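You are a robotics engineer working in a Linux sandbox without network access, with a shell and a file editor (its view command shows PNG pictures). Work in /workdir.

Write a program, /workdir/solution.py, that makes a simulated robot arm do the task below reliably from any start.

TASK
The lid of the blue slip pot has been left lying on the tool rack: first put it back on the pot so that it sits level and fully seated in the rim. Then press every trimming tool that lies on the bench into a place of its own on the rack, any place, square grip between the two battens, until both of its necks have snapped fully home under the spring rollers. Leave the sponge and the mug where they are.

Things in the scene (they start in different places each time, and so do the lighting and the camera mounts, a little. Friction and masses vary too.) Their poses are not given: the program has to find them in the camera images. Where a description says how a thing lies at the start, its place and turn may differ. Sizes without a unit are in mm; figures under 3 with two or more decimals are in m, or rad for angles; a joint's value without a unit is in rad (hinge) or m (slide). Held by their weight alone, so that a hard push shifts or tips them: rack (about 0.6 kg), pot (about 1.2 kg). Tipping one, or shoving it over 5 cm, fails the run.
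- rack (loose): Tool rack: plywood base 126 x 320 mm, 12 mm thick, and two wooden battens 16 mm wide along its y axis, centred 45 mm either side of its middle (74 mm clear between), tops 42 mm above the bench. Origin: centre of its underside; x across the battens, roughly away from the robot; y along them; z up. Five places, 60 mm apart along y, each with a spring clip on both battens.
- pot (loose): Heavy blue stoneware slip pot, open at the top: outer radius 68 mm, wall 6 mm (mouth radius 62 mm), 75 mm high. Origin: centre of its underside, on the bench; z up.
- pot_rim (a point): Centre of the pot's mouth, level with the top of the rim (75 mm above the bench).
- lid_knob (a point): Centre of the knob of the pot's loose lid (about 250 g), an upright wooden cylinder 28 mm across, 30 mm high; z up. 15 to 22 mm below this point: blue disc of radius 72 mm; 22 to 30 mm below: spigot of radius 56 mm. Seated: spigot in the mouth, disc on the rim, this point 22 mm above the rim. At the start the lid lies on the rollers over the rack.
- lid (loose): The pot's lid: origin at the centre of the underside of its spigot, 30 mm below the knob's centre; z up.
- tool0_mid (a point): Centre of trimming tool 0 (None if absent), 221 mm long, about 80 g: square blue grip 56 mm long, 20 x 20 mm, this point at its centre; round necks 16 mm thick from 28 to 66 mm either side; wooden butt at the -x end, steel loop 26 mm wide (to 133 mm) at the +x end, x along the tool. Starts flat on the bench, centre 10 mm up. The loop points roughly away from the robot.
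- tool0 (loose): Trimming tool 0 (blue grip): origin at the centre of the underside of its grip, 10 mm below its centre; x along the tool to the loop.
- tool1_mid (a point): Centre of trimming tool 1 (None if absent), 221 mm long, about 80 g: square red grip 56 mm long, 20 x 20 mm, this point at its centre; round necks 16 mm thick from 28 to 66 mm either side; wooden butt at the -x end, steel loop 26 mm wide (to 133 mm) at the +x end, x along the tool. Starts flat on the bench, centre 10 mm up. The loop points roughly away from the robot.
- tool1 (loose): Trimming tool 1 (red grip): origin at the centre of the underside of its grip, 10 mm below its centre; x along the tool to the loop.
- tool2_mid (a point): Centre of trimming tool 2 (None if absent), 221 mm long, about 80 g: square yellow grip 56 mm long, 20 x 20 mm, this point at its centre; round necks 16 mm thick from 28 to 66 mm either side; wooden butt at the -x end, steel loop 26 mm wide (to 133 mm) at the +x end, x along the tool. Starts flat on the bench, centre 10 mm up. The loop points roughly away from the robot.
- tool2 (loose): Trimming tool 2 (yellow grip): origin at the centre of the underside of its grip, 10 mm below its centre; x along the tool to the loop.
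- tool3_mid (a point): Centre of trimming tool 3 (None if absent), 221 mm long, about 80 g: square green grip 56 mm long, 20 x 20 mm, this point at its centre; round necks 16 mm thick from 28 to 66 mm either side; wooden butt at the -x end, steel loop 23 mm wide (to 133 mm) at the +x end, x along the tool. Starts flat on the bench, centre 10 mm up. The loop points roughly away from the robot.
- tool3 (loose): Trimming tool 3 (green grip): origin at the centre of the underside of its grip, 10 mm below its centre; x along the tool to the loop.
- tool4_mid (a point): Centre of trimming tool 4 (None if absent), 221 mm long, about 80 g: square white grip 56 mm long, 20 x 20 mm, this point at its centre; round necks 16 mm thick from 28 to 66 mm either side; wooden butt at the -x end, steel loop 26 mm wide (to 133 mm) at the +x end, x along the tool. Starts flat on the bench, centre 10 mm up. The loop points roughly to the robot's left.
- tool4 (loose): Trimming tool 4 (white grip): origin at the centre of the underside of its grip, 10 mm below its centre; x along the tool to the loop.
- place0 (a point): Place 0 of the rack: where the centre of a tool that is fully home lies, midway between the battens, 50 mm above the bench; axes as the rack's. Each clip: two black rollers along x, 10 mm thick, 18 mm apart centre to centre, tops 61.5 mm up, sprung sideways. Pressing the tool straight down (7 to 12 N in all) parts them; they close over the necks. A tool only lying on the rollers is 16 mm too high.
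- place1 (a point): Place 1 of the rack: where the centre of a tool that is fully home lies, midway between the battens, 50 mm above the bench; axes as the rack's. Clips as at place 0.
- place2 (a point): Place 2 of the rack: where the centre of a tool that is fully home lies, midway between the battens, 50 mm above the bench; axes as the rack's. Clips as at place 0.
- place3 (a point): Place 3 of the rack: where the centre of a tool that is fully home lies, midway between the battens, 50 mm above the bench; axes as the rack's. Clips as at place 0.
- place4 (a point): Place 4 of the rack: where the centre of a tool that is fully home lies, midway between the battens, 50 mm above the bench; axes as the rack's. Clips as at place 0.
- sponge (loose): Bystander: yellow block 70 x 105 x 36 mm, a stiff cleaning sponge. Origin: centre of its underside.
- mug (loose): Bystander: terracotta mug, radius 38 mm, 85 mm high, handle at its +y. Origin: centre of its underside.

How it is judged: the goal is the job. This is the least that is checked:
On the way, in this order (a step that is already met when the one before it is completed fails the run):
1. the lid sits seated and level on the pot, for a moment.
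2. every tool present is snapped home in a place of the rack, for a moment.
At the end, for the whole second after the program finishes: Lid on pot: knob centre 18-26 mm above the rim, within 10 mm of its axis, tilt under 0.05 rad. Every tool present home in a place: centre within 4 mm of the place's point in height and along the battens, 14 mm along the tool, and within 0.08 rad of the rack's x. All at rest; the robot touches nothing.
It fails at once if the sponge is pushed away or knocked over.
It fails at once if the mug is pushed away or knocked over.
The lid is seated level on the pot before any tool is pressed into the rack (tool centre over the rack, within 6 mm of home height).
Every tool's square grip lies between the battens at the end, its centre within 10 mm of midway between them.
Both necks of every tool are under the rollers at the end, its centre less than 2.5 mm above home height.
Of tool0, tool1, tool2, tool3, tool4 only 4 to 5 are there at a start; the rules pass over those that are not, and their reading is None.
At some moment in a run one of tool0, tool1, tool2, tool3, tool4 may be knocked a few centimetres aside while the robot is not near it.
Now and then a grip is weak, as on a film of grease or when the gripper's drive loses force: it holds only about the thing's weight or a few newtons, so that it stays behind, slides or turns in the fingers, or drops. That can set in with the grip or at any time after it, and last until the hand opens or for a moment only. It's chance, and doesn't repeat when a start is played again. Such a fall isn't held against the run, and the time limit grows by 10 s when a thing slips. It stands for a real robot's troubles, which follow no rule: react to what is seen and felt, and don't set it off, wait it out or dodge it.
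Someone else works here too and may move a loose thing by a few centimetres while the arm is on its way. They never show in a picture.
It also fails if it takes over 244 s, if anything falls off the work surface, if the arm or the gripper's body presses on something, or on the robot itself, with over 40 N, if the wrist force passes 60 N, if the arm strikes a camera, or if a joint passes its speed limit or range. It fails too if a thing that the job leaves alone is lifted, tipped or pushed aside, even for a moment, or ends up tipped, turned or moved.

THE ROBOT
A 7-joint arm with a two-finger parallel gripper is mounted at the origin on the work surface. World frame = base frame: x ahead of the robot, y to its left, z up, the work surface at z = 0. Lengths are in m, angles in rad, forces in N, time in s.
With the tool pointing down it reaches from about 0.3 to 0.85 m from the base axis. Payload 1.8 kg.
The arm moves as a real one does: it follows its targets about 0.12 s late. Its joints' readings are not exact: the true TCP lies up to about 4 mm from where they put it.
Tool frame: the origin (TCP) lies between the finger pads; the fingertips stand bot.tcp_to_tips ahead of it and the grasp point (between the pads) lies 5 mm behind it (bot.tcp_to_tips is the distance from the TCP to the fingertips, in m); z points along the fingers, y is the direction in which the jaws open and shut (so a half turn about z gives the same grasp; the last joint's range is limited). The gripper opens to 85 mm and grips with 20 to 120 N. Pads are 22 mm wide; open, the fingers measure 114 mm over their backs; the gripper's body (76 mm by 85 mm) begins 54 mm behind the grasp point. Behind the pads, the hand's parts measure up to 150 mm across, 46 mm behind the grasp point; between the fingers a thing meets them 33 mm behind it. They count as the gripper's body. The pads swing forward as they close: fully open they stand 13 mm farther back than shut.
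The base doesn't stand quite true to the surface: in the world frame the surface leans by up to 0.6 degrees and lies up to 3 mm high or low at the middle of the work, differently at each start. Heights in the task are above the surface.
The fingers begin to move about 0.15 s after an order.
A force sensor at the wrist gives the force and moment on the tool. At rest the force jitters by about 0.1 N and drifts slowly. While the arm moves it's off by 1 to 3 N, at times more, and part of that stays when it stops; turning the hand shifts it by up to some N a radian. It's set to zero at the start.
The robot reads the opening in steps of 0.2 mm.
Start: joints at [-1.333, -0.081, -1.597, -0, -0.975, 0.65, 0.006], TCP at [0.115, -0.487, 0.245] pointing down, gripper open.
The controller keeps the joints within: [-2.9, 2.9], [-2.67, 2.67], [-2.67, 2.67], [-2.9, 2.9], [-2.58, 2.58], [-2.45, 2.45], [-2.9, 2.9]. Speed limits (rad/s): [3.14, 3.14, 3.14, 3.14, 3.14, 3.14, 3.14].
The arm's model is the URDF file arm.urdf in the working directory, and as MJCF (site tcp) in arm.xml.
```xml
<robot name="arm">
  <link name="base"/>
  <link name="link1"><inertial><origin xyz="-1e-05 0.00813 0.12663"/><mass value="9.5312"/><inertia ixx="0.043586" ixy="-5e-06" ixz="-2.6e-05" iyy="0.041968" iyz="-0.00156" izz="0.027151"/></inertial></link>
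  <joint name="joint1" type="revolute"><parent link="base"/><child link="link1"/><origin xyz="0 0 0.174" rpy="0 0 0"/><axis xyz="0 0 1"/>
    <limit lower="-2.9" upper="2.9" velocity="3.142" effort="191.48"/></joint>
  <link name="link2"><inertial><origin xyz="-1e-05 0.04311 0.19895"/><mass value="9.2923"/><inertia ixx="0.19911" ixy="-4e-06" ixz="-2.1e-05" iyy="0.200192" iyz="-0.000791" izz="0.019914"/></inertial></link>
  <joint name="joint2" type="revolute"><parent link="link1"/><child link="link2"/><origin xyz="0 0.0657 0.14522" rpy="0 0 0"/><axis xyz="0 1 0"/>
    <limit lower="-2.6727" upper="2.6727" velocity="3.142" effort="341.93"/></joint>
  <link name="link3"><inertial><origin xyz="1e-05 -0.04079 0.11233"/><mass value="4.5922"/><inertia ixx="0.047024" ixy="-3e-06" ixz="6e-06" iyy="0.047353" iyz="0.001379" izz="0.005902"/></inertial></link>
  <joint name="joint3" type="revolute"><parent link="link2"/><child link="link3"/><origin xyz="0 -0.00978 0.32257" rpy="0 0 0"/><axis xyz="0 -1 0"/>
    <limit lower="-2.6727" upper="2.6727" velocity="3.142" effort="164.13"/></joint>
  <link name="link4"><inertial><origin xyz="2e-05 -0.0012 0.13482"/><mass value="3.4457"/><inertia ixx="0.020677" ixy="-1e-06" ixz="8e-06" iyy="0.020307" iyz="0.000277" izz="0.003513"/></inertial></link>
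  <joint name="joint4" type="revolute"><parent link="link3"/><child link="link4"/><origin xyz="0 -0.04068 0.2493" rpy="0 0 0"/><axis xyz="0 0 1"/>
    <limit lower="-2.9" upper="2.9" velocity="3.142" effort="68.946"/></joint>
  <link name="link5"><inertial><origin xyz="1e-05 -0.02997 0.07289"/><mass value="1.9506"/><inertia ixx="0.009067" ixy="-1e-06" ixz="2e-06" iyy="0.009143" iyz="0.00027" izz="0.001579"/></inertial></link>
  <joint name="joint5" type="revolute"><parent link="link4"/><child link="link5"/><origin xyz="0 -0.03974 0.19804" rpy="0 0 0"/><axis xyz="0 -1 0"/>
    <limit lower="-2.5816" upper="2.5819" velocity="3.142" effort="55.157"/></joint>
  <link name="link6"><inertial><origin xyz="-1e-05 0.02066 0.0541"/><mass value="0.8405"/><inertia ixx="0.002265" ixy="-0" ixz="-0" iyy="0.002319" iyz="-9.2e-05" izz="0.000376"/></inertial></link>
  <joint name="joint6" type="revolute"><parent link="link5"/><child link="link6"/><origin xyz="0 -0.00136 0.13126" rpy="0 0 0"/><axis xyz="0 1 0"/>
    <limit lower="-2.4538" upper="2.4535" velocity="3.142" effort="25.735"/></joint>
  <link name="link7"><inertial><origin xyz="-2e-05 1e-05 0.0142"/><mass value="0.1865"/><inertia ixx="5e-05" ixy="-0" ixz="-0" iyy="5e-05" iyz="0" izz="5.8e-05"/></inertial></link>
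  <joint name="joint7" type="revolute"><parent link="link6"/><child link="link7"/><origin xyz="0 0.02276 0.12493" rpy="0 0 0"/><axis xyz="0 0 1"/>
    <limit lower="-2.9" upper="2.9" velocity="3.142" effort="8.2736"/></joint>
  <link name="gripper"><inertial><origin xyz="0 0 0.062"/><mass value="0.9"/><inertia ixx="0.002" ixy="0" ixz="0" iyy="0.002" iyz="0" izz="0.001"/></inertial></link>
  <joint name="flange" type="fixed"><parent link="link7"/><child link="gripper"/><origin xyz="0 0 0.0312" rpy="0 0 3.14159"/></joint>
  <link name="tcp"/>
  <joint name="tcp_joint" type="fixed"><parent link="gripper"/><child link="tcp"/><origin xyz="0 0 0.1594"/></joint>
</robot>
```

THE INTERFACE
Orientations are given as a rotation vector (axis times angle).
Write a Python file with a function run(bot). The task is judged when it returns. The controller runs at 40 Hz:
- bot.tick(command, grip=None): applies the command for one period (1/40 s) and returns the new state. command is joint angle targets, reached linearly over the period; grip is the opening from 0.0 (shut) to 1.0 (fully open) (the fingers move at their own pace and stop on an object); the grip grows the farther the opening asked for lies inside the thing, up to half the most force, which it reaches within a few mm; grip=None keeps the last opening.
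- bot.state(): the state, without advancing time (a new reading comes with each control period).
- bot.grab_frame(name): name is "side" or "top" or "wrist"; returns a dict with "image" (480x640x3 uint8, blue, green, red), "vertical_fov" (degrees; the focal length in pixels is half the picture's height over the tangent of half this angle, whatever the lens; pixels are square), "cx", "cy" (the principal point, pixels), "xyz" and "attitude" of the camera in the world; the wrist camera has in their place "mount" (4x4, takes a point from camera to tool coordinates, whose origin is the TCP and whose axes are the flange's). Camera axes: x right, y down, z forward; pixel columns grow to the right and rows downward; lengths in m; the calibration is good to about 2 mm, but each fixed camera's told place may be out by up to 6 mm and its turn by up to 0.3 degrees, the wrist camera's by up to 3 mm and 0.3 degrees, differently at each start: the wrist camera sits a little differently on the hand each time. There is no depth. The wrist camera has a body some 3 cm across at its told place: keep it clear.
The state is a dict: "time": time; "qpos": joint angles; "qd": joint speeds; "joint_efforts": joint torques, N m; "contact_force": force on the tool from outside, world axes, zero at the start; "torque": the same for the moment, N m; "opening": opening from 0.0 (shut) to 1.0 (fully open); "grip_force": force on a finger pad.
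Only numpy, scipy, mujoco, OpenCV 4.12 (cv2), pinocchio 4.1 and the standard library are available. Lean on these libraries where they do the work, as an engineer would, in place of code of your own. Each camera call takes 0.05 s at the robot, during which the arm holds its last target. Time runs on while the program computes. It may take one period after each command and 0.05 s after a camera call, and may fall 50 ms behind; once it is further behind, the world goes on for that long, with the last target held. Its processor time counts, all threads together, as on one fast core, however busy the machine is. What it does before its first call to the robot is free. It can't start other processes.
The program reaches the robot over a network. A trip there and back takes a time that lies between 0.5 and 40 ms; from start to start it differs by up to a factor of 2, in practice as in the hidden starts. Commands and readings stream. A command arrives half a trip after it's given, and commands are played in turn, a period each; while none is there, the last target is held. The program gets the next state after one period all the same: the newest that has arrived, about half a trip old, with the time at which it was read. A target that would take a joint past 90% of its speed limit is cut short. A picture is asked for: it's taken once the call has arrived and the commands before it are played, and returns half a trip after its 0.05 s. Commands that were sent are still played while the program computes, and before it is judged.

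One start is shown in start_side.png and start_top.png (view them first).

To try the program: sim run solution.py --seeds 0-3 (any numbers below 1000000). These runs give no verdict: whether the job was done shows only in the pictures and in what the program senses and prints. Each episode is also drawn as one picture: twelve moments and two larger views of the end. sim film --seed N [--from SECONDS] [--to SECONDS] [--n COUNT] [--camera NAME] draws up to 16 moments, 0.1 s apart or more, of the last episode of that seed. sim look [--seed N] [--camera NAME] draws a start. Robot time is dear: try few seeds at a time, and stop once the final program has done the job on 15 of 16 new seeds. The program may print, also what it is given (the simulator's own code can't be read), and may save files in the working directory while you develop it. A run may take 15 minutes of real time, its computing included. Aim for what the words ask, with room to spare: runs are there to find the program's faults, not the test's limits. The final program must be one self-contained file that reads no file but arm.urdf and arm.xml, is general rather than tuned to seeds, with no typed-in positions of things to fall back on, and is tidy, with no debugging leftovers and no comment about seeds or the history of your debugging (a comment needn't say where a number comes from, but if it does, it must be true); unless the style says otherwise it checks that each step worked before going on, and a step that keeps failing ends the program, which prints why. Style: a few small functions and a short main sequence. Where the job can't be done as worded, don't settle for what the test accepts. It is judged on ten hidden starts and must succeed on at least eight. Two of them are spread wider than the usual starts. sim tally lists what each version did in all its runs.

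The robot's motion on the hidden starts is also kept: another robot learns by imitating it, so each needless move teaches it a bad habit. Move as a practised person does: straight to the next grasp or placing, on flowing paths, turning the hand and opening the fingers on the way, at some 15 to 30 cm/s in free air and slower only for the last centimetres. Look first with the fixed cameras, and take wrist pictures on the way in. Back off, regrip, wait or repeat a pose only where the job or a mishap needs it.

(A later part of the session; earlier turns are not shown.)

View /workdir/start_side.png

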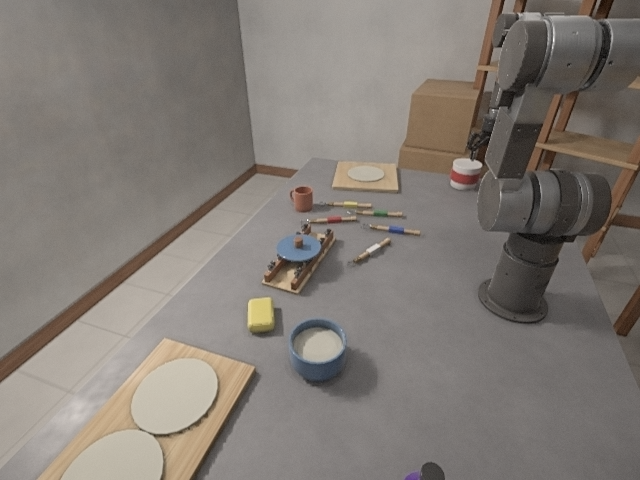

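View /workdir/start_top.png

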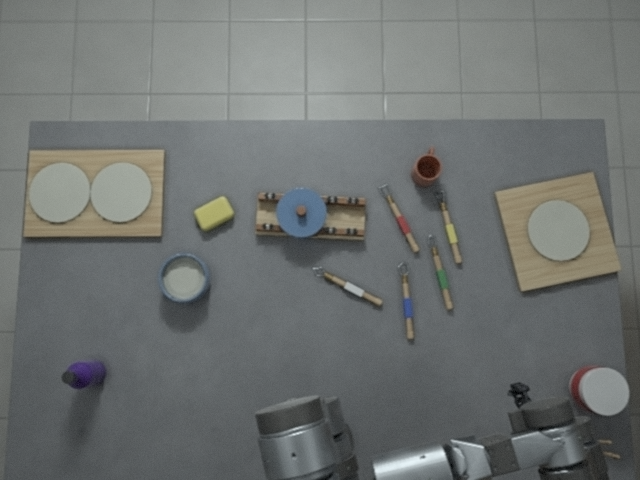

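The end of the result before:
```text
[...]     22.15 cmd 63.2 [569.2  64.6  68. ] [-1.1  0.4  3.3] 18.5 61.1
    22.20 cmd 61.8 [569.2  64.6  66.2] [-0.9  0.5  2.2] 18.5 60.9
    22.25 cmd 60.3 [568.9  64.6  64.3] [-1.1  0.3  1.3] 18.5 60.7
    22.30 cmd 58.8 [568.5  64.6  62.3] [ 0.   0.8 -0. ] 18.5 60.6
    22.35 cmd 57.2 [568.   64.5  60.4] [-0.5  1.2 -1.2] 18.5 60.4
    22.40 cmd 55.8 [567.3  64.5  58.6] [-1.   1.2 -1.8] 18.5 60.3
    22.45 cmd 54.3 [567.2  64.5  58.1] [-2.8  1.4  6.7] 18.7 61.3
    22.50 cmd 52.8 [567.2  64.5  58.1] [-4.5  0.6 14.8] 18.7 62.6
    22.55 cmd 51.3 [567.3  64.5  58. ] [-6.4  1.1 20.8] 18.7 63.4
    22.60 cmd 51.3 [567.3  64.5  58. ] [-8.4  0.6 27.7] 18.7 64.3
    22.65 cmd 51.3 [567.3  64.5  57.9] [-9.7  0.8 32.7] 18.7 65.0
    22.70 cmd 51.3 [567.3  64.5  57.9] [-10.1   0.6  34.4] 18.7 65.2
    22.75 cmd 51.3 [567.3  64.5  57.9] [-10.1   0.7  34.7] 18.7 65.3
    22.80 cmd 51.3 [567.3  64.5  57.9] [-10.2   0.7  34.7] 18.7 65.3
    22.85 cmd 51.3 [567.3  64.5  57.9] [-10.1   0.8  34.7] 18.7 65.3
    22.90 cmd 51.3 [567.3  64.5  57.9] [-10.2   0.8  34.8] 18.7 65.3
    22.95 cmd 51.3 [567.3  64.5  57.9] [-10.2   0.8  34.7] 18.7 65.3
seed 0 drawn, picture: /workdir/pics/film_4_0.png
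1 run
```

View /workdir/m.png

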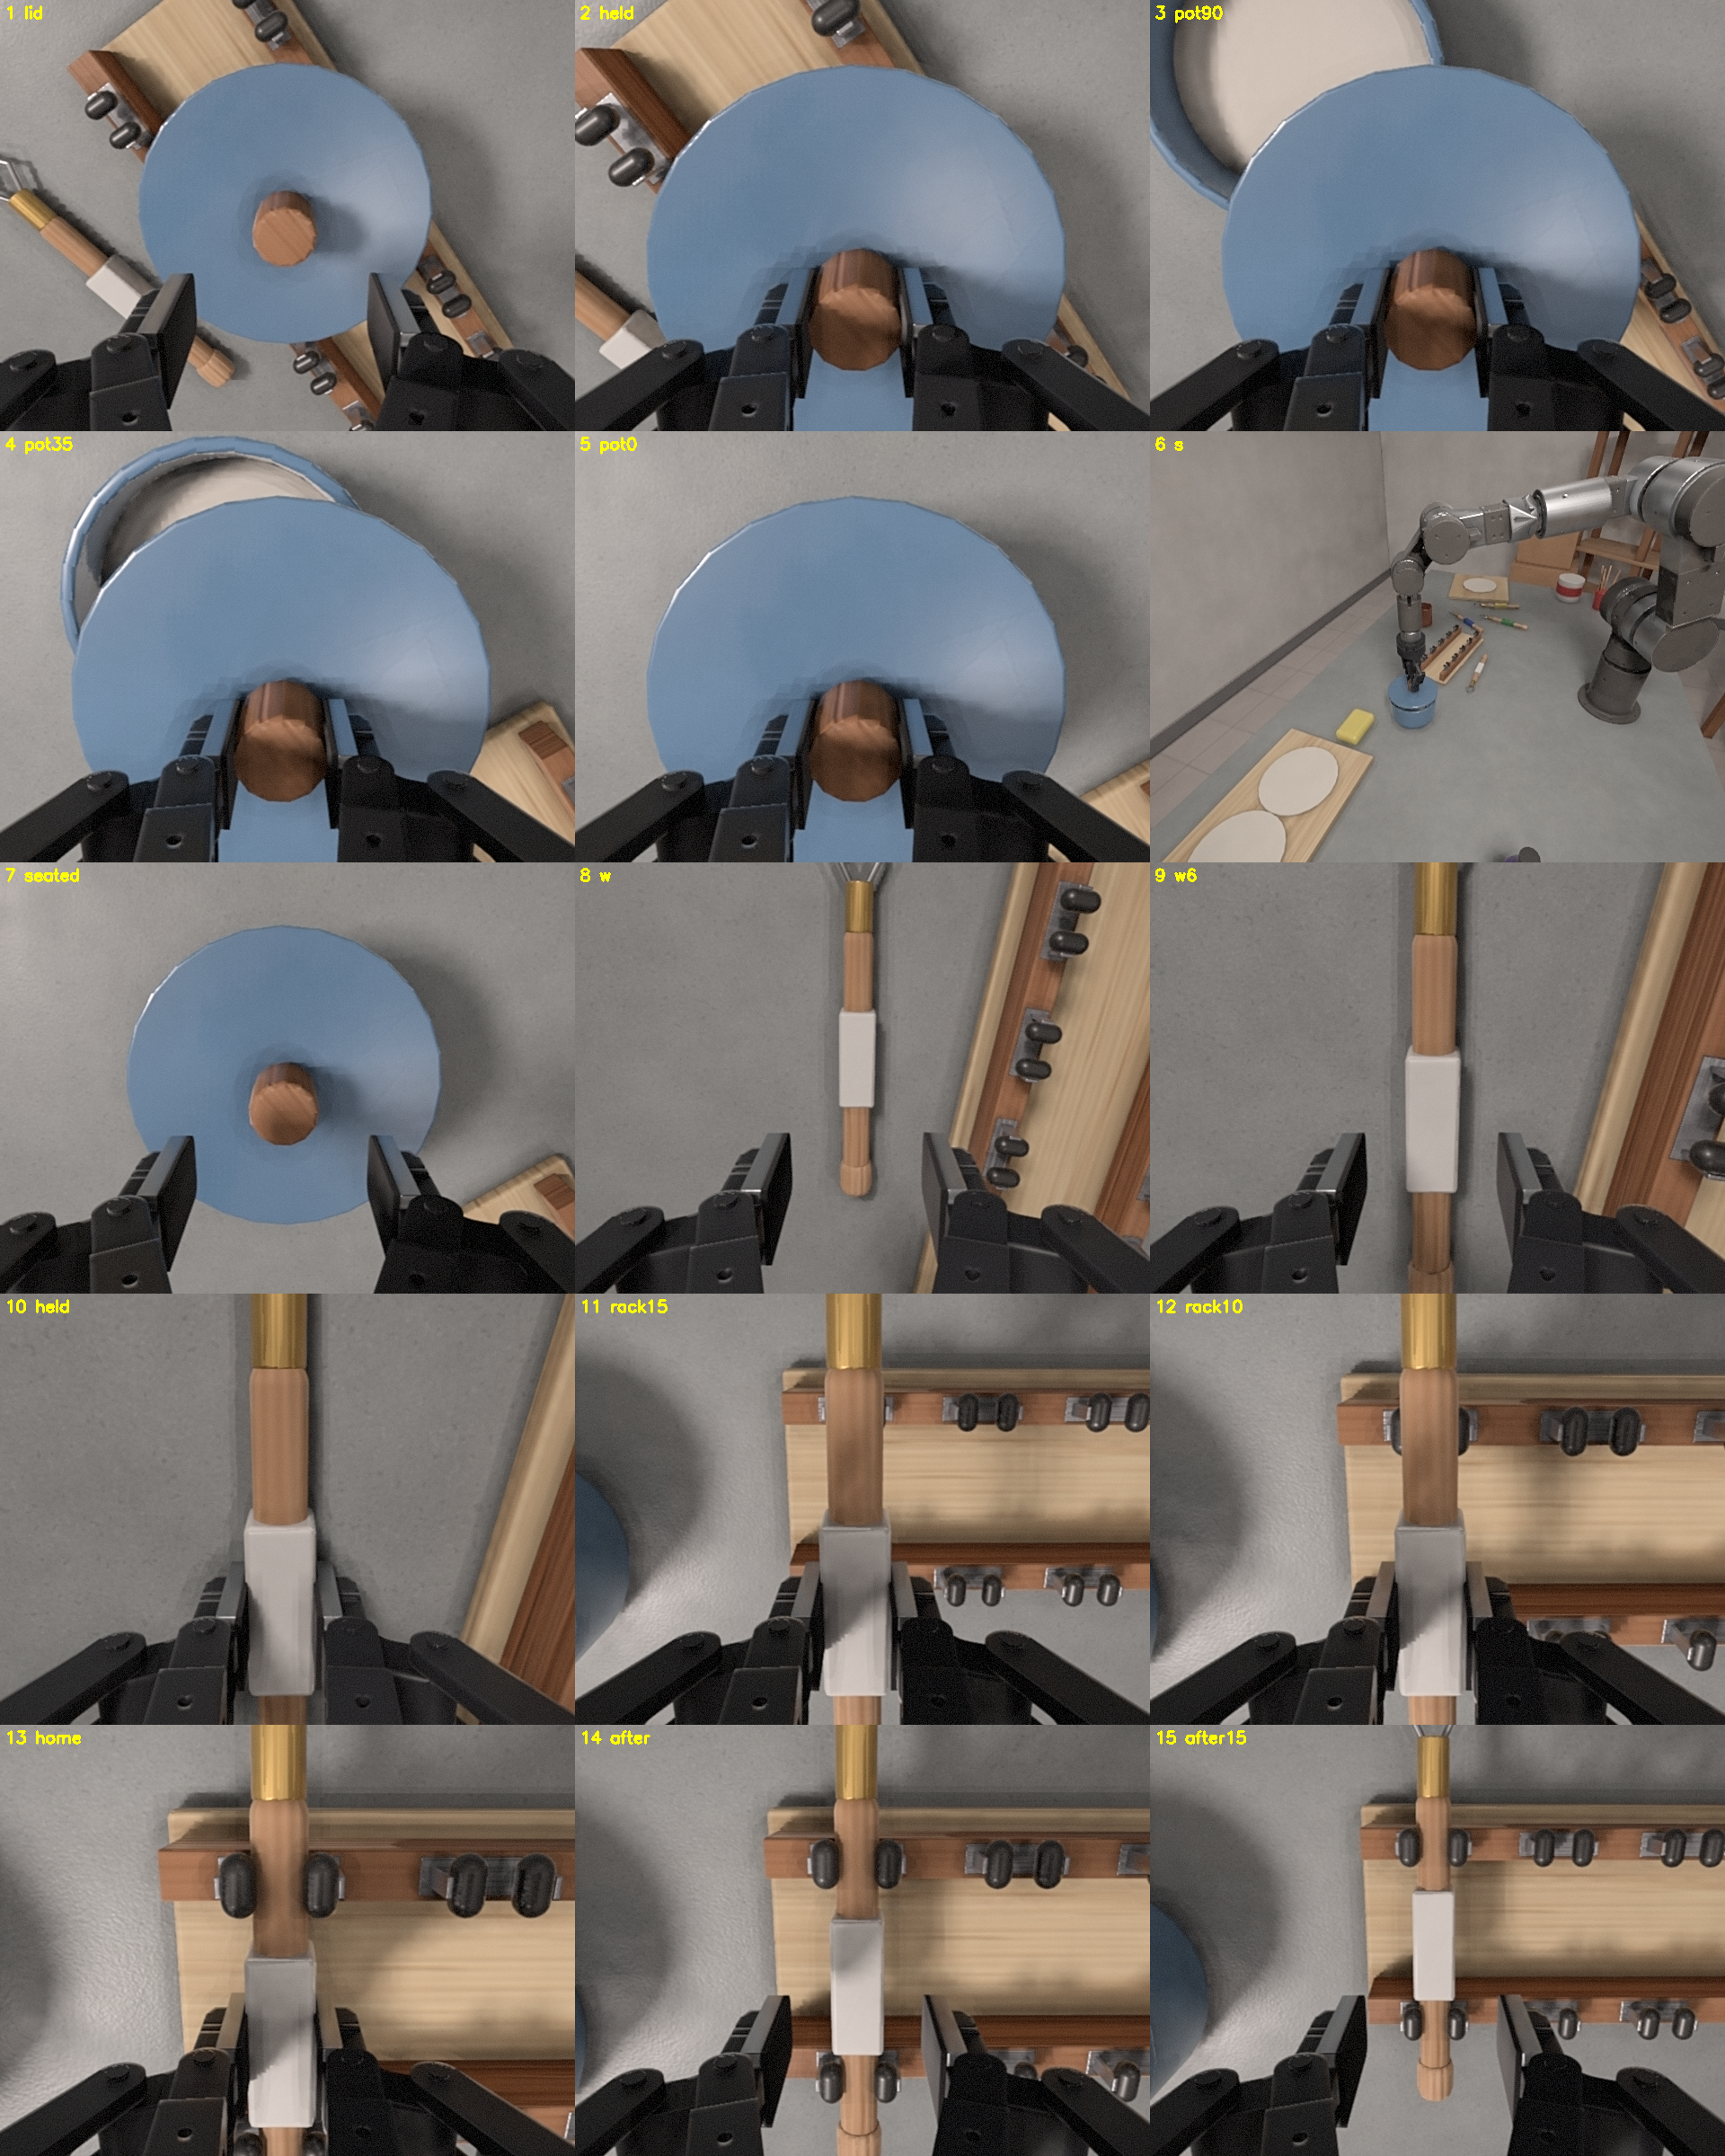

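```bash
cd /workdir; cat > vis.py <<'E'
"""Put the lid back on the slip pot, then press every trimming tool into the rack.

Things are found by fitting models of their colour edges to the pictures: roughly in the fixed
cameras, exactly in the wrist camera on the way in. A pose is (x, y, z, roll, pitch, yaw).
"""
from collections import deque
from itertools import product

import cv2
import mujoco
import numpy as np
from scipy.spatial.transform import Rotation

cv2.setNumThreads(1)

X, Y, Z, ROLL, PITCH, YAW = range(6)
UP = np.array([0.0, 0.0, 1.0])

# Sizes. A tool's origin is the centre of its grip; the others' are as in the task.
GRIP_WIDTH, KNOB_WIDTH, MAX_OPENING = 0.020, 0.028, 0.085
LID_RADIUS, KNOB_HEIGHT, LID_ON_RACK, LID_ON_POT = 0.072, 0.030, 0.0615, 0.067
TOOL_ON_BENCH, TOOL_HOME = 0.010, 0.050
PLACES = (-0.12, -0.06, 0.0, 0.06, 0.12)
REACH = (0.25, 0.88)

# Weights on log (blue, green, red) that turn the step across an edge into a contrast of about 1 or more.
WARM, BLUE, BROWN, DARK, BRASS = (-6, 0, 6), (6, 0, -6), (0, -6, 6), (0, 0, -3), (-4, 4, 0)
GRIP_CONTRAST = {"blue": (4, -4, 0), "red": (2, -5, 3), "yellow": (-5, 7, -2),
                 "green": (-1, 5, -4), "white": (7, 0, -4)}
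# Typical (log red/green, log green/blue) of each surface that could be taken for a grip.
CHROMA = {"blue": (-0.10, -0.42), "red": (0.62, 0.0), "yellow": (0.08, 0.40), "green": (-0.28, 0.03),
          "white": (0.0, 0.0), "wood": (0.19, 0.13), "terracotta": (0.40, 0.17), "glaze": (-0.19, -0.17)}


class Mishap(Exception):
    """A step did not work; it may be tried again."""


# ---------------------------------------------------------------- geometry and edge models

def pose_at(x, y, z, yaw=0.0):
    return np.array([x, y, z, 0.0, 0.0, yaw])


def rotation(pose):
    return Rotation.from_euler("xyz", pose[..., 3:]).as_matrix()


def to_world(pose, points):
    return np.asarray(points) @ rotation(pose).T + pose[:3]


def to_local(pose, point):
    return (point[:3] - pose[:3]) @ rotation(pose)


def tilt(pose):
    return np.hypot(pose[ROLL], pose[PITCH])


def corners(xs, ys, zs):
    return np.array(list(product(xs, ys, zs)))


def edge(start, end, z, wall, normal, contrast, count):
    """Samples of a straight top edge. Rows: point, outward normal, height of the wall below, contrast."""
    xy = np.linspace(start, end, 2 * count + 1)[1::2]
    return np.array([[*p, z, *normal, 0, wall, *contrast] for p in xy])


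def sides(x0, x1, y, half, z, wall, contrast, count):
    """Both long edges of a bar that runs along x."""
    return np.vstack([edge((x0, y + s * half), (x1, y + s * half), z, wall, (0, s), contrast, count)
                      for s in (-1, 1)])


def ends(x, half, y0, y1, z, wall, contrast, count):
    """Both edges of a bar that face along x."""
    return np.vstack([edge((x + s * half, y0), (x + s * half, y1), z, wall, (s, 0), contrast, count)
                      for s in (-1, 1)])


def circle(radius, z, wall, contrast, count):
    angles = np.arange(count) * 2 * np.pi / count
    return np.array([[radius * c, radius * s, z, c, s, 0, wall, *contrast]
                     for c, s in zip(np.cos(angles), np.sin(angles))])


def grip_model(colour, y=0.0, z=0.0):
    contrast = GRIP_CONTRAST[colour]
    return np.vstack([sides(-0.026, 0.026, y, 0.010, z + 0.009, 0.018, contrast, 8),
                      ends(0, 0.028, y - 0.005, y + 0.005, z + 0.0095, 0.002, contrast, 5)])


def tool_model(colour):
    return np.vstack([grip_model(colour),
                      sides(0.032, 0.064, 0, 0.008, 0.003, 0.006, WARM, 5),
                      sides(-0.066, -0.032, 0, 0.008, 0.003, 0.006, WARM, 5),
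                      sides(-0.084, -0.074, 0, 0.009, 0.003, 0.006, WARM, 2),
                      sides(0.070, 0.088, 0, 0.007, 0.003, 0.006, BRASS, 3)])


def rack_model(racked):
    """Base, battens, rollers, and the grips of the tools in it (racked: place -> colour)."""
    parts = [ends(0, 0.063, -0.15, 0.15, 0.012, 0.012, WARM, 12),
             sides(-0.03, 0.03, 0, 0.160, 0.012, 0.012, WARM, 8)]
    for x in (-0.045, 0.045):
        parts.append(sides(x - 0.006, x + 0.006, 0, 0.160, 0.042, 0.030, BROWN, 2))
        for y in (-0.15, -0.09, -0.03, 0.03, 0.09, 0.15):
            parts.append(ends(x, 0.008, y - 0.008, y + 0.008, 0.042, 0.030, BROWN, 2))
        for y, side in product(PLACES, (-1, 1)):
            roller = y + side * (0.0113 if y in racked else 0.009)
            parts.append(sides(x - 0.004, x + 0.004, roller, 0.005, 0.0585, 0.004, DARK, 2))
            parts.append(ends(x, 0.009, roller, roller, 0.0585, 0.004, DARK, 1))
    return np.vstack(parts + [grip_model(colour, y, TOOL_HOME) for y, colour in racked.items()])


LID_MODEL = np.vstack([circle(LID_RADIUS, 0.015, 0.007, BLUE, 40), circle(KNOB_WIDTH / 2, 0.045, 0.030, WARM, 16)])
POT_MODEL = circle(0.068, 0.075, 0.075, BLUE, 60)


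# ---------------------------------------------------------------- vision

class View:
    """A picture in log colour with its camera's pose. Hidden parts read as NaN."""

    LOG = np.log(np.arange(256, dtype=np.float32) + 15)

    def __init__(self, frame, rot, origin):
        self.rot, self.origin = rot, origin
        self.focal = frame["image"].shape[0] / 2 / np.tan(np.radians(frame["vertical_fov"] / 2))
        self.centre = np.array([frame["cx"], frame["cy"]])
        self.image = cv2.LUT(cv2.GaussianBlur(frame["image"], (3, 3), 0.7), self.LOG)

    def project(self, points):
        local = (points - self.origin) @ self.rot
        return local[..., :2] * (self.focal / np.maximum(local[..., 2:], 0.01)) + self.centre

    def sample(self, points):
        """Log colours at a 2-D array of world points."""
        return cv2.remap(self.image, self.project(points).astype(np.float32), None, cv2.INTER_LINEAR,
                         borderValue=(np.nan,) * 3)

    def hide(self, points):
        cv2.fillConvexPoly(self.image, cv2.convexHull(self.project(points).astype(np.int32)), (np.nan,) * 3)

    def outline(self, model, pose):
        """The model's silhouette points: the foot of each wall that faces the camera, else its top."""
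        facing = ((to_local(pose, self.origin) - model[:, :3]) * model[:, 3:6]).sum(1) > 0
        return model[:, :3] - np.outer(facing * model[:, 6], UP)

    def scores(self, model, poses, margin):
        """For each pose, the share of the visible edges that show their contrast across +-margin."""
        points, normals = self.outline(model, poses[len(poses) // 2]), margin * model[:, 3:6]
        rots = rotation(poses).transpose(0, 2, 1)
        inner, outer = (self.sample((points + s * normals) @ rots + poses[:, None, :3]) for s in (-1, 1))
        votes = np.tanh(np.einsum("pmc,mc->pm", inner - outer, model[:, 7:].astype(np.float32)))
        return np.nansum(votes, 1) / (np.isfinite(votes).sum(1) + 0.1 * len(model))

    def search(self, model, pose, margin, x=(0,), y=(0,), yaw=(0,)):
        """The best pose on a grid: turned by each yaw, then shifted along its own x and y."""
        dx, dy, turn = (g.ravel() for g in np.meshgrid(x, y, yaw))
        poses = np.tile(pose, (len(dx), 1))
        poses[:, YAW] += turn
        c, s = np.cos(poses[:, YAW]), np.sin(poses[:, YAW])
        poses[:, X] += c * dx - s * dy
        poses[:, Y] += s * dx + c * dy
        scores = self.scores(model, poses, margin)
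        return poses[scores.argmax()], scores.max()

    def refine(self, model, start, height=0.01, lean=(1e-4, 1e-4)):
        """Robust least squares on the nearest edges; height and lean are how far z, roll and pitch may be off."""
        pose = start.copy()
        prior = 0.0007 / np.array([0.02, 0.02, height, *lean, 0.2])
        pixel = np.linalg.norm(pose[:3] - self.origin) / self.focal
        for span in np.array([0.005, 0.004, 0.003, 0.002, 0.0015]) + pixel:
            points, normals, rot = self.outline(model, pose), model[:, 3:6], rotation(pose)
            offsets = np.linspace(-span, span, 25)
            colours = self.sample(to_world(pose, points[:, None] + offsets[:, None] * normals[:, None]))
            profile = np.einsum("mkc,mc->mk", colours, model[:, 7:])
            steps = np.nan_to_num(profile[:, :-4] - profile[:, 4:]).clip(0)
            peak = steps.max(1)
            crest = (steps - 0.6 * peak[:, None]).clip(0)
            error = crest @ offsets[2:-2] / (crest.sum(1) + 1e-9)
            rays = points - to_local(pose, self.origin)
            across = normals - np.outer((normals * rays).sum(1) / rays[:, 2], UP)
            jacobian = np.hstack([across @ rot.T, np.cross(points, across)])
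            move = np.zeros(6)
            for _ in range(3):
                weight = np.tanh(peak) ** 2 / (1 + ((error - jacobian @ move) / (span / 4)) ** 2)
                move = np.linalg.solve(jacobian.T * weight @ jacobian + np.diag(prior ** 2),
                                       jacobian.T * weight @ error + prior ** 2 * (start - pose))
            pose += move
        return pose, self.scores(model, pose[None], 0.0012 + pixel)[0]


def spread(half, step):
    count = round(half / step)
    return np.arange(-count, count + 1) * step


def best(fits, least):
    """The best of some (pose, score) fits, or None if it is not convincing."""
    pose, score = max(fits, key=lambda fit: fit[1], default=(None, 0.0))
    LOGS.append(score)
    return pose if score > least else None
LOGS=[]

def at_height(view, pose, z):
    """The pose moved along the camera's line of sight to height z."""
    moved = pose.copy()
    moved[:3] = view.origin + (pose[:3] - view.origin) * (z - view.origin[Z]) / (pose[Z] - view.origin[Z])
    return moved


def find_round(view, model, guess, radius):
    """Rough fit of the lid or the pot, searched for within the radius of the guess."""
    step = max(0.004, radius / 60)
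    grid = spread(radius, step)
    pose, _ = view.search(model[::2], pose_at(*guess[:3]), 0.001 + step, x=grid, y=grid)
    return view.search(model, pose, 0.003, x=spread(0.006, 0.002), y=spread(0.006, 0.002))[0]


def find_lid(view, guess, radius, heights=None):
    starts = [guess] if heights is None else [at_height(view, guess, z) for z in heights]
    return best([view.refine(LID_MODEL, find_round(view, LID_MODEL, start, radius), lean=(0.1, 0.1))
                 for start in starts], 0.5)


def find_pot(view, guess, radius):
    return best([view.refine(POT_MODEL, find_round(view, POT_MODEL, guess, radius), height=0.002)], 0.45)


def find_rack(view, guess, racked, radius, turn):
    """The long edges fix x and yaw; then the clips, the ends and the racked tools fix y."""
    model = rack_model(racked)
    lengthwise = model[(model[:, 3] != 0) & (model[:, Z] < 0.05)]
    pose, _ = view.search(lengthwise, guess, 0.004, x=spread(radius, 0.004), yaw=spread(turn, 0.035))
    pose, _ = view.search(model, pose, 0.003, y=spread(radius, 0.002))
    return best([view.refine(model, pose)], 0.3)


def grip_candidates(view, colour, guess, radius, count):
    """Points near the guess where a spot of about a grip's size and colour stands out."""
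    grid = spread(radius + 0.02, 0.004)
    plane = np.stack(np.meshgrid(guess[X] + grid, guess[Y] + grid, guess[Z] + 0.01), -1)[:, :, 0]
    colours = view.sample(plane)
    seen = np.isfinite(colours[..., 0])
    if not seen.any():
        return []
    colours[~seen] = colours[seen].mean(0)
    fine = cv2.GaussianBlur(colours, (0, 0), 1.2)
    spot = (cv2.GaussianBlur(colours, (0, 0), 2) - cv2.GaussianBlur(colours, (0, 0), 5)) @ np.float32(GRIP_CONTRAST[colour])
    peaks = np.argwhere((spot == cv2.dilate(spot, np.ones((7, 7)))) & (spot > 0.15) & seen)
    peaks = [tuple(p) for p in peaks if surface(fine[tuple(p)]) == colour]
    return [plane[p] - 0.01 * UP for p in sorted(peaks, key=lambda p: -spot[p])[:count]]


def surface(log_colour):
    blue, green, red = log_colour
    return min(CHROMA, key=lambda name: np.hypot(red - green - CHROMA[name][0], green - blue - CHROMA[name][1]))


def find_tool(view, colour, guess, radius, heights=None, count=3):
    """The tool's pose, with its loop at the end that is nearer to the guessed direction."""
    model, fits = tool_model(colour), []
    for point in grip_candidates(view, colour, guess, radius, count):
        spot = pose_at(*point, guess[YAW])
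        for start in [spot] if heights is None else [at_height(view, spot, z) for z in heights]:
            pose, _ = view.search(model, start, 0.005, y=spread(0.004, 0.004), yaw=spread(np.pi / 2, 0.07))
            fits.append(view.search(model, pose, 0.003, x=spread(0.021, 0.003), y=spread(0.002, 0.002),
                                    yaw=spread(0.03, 0.03)))
    fits.sort(key=lambda fit: -fit[1])
    return best([view.refine(model, pose, lean=(1e-4, 0.05)) for pose, _ in fits[:len(heights or [0])]], 0.45)


def hide_fingers(view, hand, width):
    for side in (-1, 1):
        inner = side * width / 2
        for box in (corners((-0.012, 0.012), (inner, inner + side * 0.016), (-0.013, 0.03)),
                    corners((-0.02, 0.02), (inner, side * 0.08), (0.026, 0.06))):
            view.hide(to_world(hand, box))


def hide_lid(view, lid):
    view.hide(to_world(lid, circle(LID_RADIUS + 0.001, 0.015, 0, BLUE, 36)[:, :3]))


def hide_tool(view, tool):
    view.hide(to_world(tool, corners((-0.088, 0.10), (-0.011, 0.011), (-0.005, 0.010))))
E
cat > t1.py <<'E'
from vis import *
import vis,base,pickle,time
np.set_printoptions(precision=4,suppress=True,linewidth=170)
def mk(p):
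    if 'mount' not in p: return View(p,Rotation.from_rotvec(p['attitude']).as_matrix(),p['xyz']),None
    a,b=p['a'],p['b']; u=np.clip(1-.045/(b['time']-a['time']),0,1); H=base.fk(a['qpos']+u*(b['qpos']-a['qpos'])); T=H@p['mount']
    v=View(p,T[:3,:3],T[:3,3]); hand=np.r_[H[:3,3],Rotation.from_matrix(H[:3,:3]@np.diag([1,-1,-1])).as_euler('xyz')]
    hide_fingers(v,hand,b['opening']*.085); return v,hand
def draw(im,v,model,pose,S=1):
    if pose is None: return
    for u in v.project(to_world(pose,v.outline(model,pose))): cv2.circle(im,(int((u[0]+.5)*S*16-8),int((u[1]+.5)*S*16-8)),20,(0,255,0),-1,cv2.LINE_AA,4)
def T(name,f,*a,**k):
    t=time.process_time(); r=f(*a,**k); print('  ',name,r,'%.2f'%vis.LOGS[-1],'%.0fms'%((time.process_time()-t)*1e3)); return r
if __name__=='__main__':
  _,p1=pickle.load(open('d/p1.pkl','rb')); _,p2=pickle.load(open('d/p2.pkl','rb'))
  out=[]
  lid=pose_at(.56,-.01,.0615); pot=pose_at(.57,.28,0); rack=pose_at(.54,-.04,0,-.1); wh=pose_at(.42,0,.01,1.5)
  for p,jobs in [(p1[3],'y'),(p1[6],'b'),(p1[9],'p'),(p1[10],'lr'),(p2[1],'lr'),(p2[3],'Lp'),(p2[4],'Lp'),(p2[7],'s'),(p2[8],'w'),(p2[9],'w'),(p2[10],'w'),(p2[11],'Wr'),(p2[12],'Wr'),(p2[14],'hR'),(p2[15],'hR')]:
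    v,hand=mk(p); im=p['image'].copy(); print(p['tag'],hand)
    for j in jobs:
        if j in 'lLs':
            g={'l':lid,'s':pose_at(.56,.27,.067),'L':pose_at(*hand[:2],hand[2]-.0365)}[j]; r=T('lid',find_lid,v,g,.06 if j=='l' else .012); draw(im,v,LID_MODEL,r); hide_lid(v,r)
        if j=='p': draw(im,v,POT_MODEL,T('pot',find_pot,v,pot,.06))
        if j in 'rR':
            rk={.12:'white'} if j=='R' else {}; draw(im,v,rack_model(rk),T('rack',find_rack,v,rack,rk,.06,.25))
        if j in 'ybwWh':
            c,g={'y':('yellow',pose_at(.45,-.5,.01)),'b':('blue',pose_at(.55,-.3,.01)),'w':('white',wh),'W':('white',pose_at(*hand[:2],hand[2]-.007,hand[5])),'h':('white',pose_at(.568,.0645,.05,-.16))}[j]
            r=T(c,find_tool,v,c,g,.06 if j in 'ybw' else .02); draw(im,v,tool_model(c),r)
            if j=='W' and r is not None: hide_tool(v,r)
    im[np.isnan(v.image[...,0]),2]+=40; out.append(im)
  cv2.imwrite('m.png',np.vstack([np.hstack(out[i:i+3]) for i in range(0,15,3)]))
E
OMP_NUM_THREADS=1 python t1.py
```

View /workdir/m.png

```text
yel [ 0.4498 -0.5192  0.12   -0.0003 -0.0001  0.2996]
   yellow [ 0.4518 -0.5268  0.0161 -0.     -0.0111  0.2922] 0.85 22ms
blue10 [ 0.5548 -0.312   0.102   0.0003 -0.0052 -0.57  ]
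   blue [ 0.5512 -0.3109  0.0107 -0.     -0.0115 -0.5635] 0.86 11ms
pot [ 0.563   0.2698  0.22   -0.0003 -0.0001 -0.0001]
   pot [0.56   0.2715 0.0016 0.     0.     0.    ] 0.81 16ms
lid25 [ 0.5568 -0.0168  0.2501 -0.0003 -0.0003  0.0006]
   lid [ 0.5549 -0.0195  0.0628  0.0015  0.0031 -0.    ] 0.89 15ms
   rack None 0.24 24ms
lid [ 0.5549 -0.0203  0.1701 -0.0001  0.0002  0.7998]
   lid [ 0.5556 -0.0211  0.063  -0.0084  0.0067 -0.    ] 0.87 15ms
   rack [ 0.5587 -0.0531  0.0036 -0.      0.     -0.0992] 0.33 25ms
pot90 [0.5604 0.1795 0.1602 0.0003 0.0009 0.7997]
   lid [ 0.56    0.1779  0.1256 -0.0307  0.0401 -0.    ] 0.80 8ms
   pot [ 0.5592  0.2681  0.0007  0.      0.     -0.    ] 0.55 16ms
pot35 [0.5605 0.2362 0.1397 0.0007 0.0019 0.8007]
   lid [ 0.5601  0.2347  0.1051 -0.0293  0.0367 -0.    ] 0.80 7ms
   pot [0.561  0.2706 0.0008 0.     0.     0.    ] 0.67 15ms
seated [ 0.5615  0.2716  0.161  -0.0009 -0.0018  0.8003]
   lid [ 0.562   0.2708  0.0691 -0.0096  0.0068 -0.    ] 0.86 7ms
w [ 0.43   -0.0014  0.1515 -0.0026 -0.0004  1.5707]
   white [ 0.429  -0.0033  0.0135 -0.     -0.0165  1.5545] 0.87 20ms
w6 [ 0.4287 -0.0019  0.0597  0.0015 -0.0003  1.5697]
   white [ 0.4293 -0.0031  0.0144 -0.     -0.0164  1.5524] 0.87 21ms
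held [ 0.4318 -0.0021  0.0181 -0.0053  0.      1.57  ]
   white [ 0.4328 -0.0033  0.0141 -0.     -0.0074  1.5726] 0.83 21ms
rack15 [ 0.5669  0.0639  0.1493 -0.0004  0.0027 -0.1618]
   white None 0.30 19ms
   rack [ 0.5504 -0.0536  0.006   0.      0.     -0.1581] 0.48 25ms
rack10 [ 0.5679  0.0644  0.0995 -0.0006  0.0008 -0.1609]
   white None 0.30 24ms
   rack [ 0.5502 -0.054   0.0041  0.      0.     -0.1652] 0.37 26ms
after [ 0.5683  0.0644  0.1006 -0.     -0.0012 -0.1608]
   white [ 0.5656  0.0645  0.0531 -0.     -0.0016 -0.1586] 0.85 16ms
   rack [ 0.5501 -0.0547  0.0051  0.      0.     -0.1552] 0.62 28ms
after15 [ 0.5685  0.0645  0.151   0.0001 -0.0016 -0.1609]
   white [ 0.5656  0.0648  0.0528 -0.     -0.011  -0.1569] 0.85 11ms
   rack [ 0.5502 -0.0543  0.0057  0.      0.     -0.1544] 0.69 15ms
```

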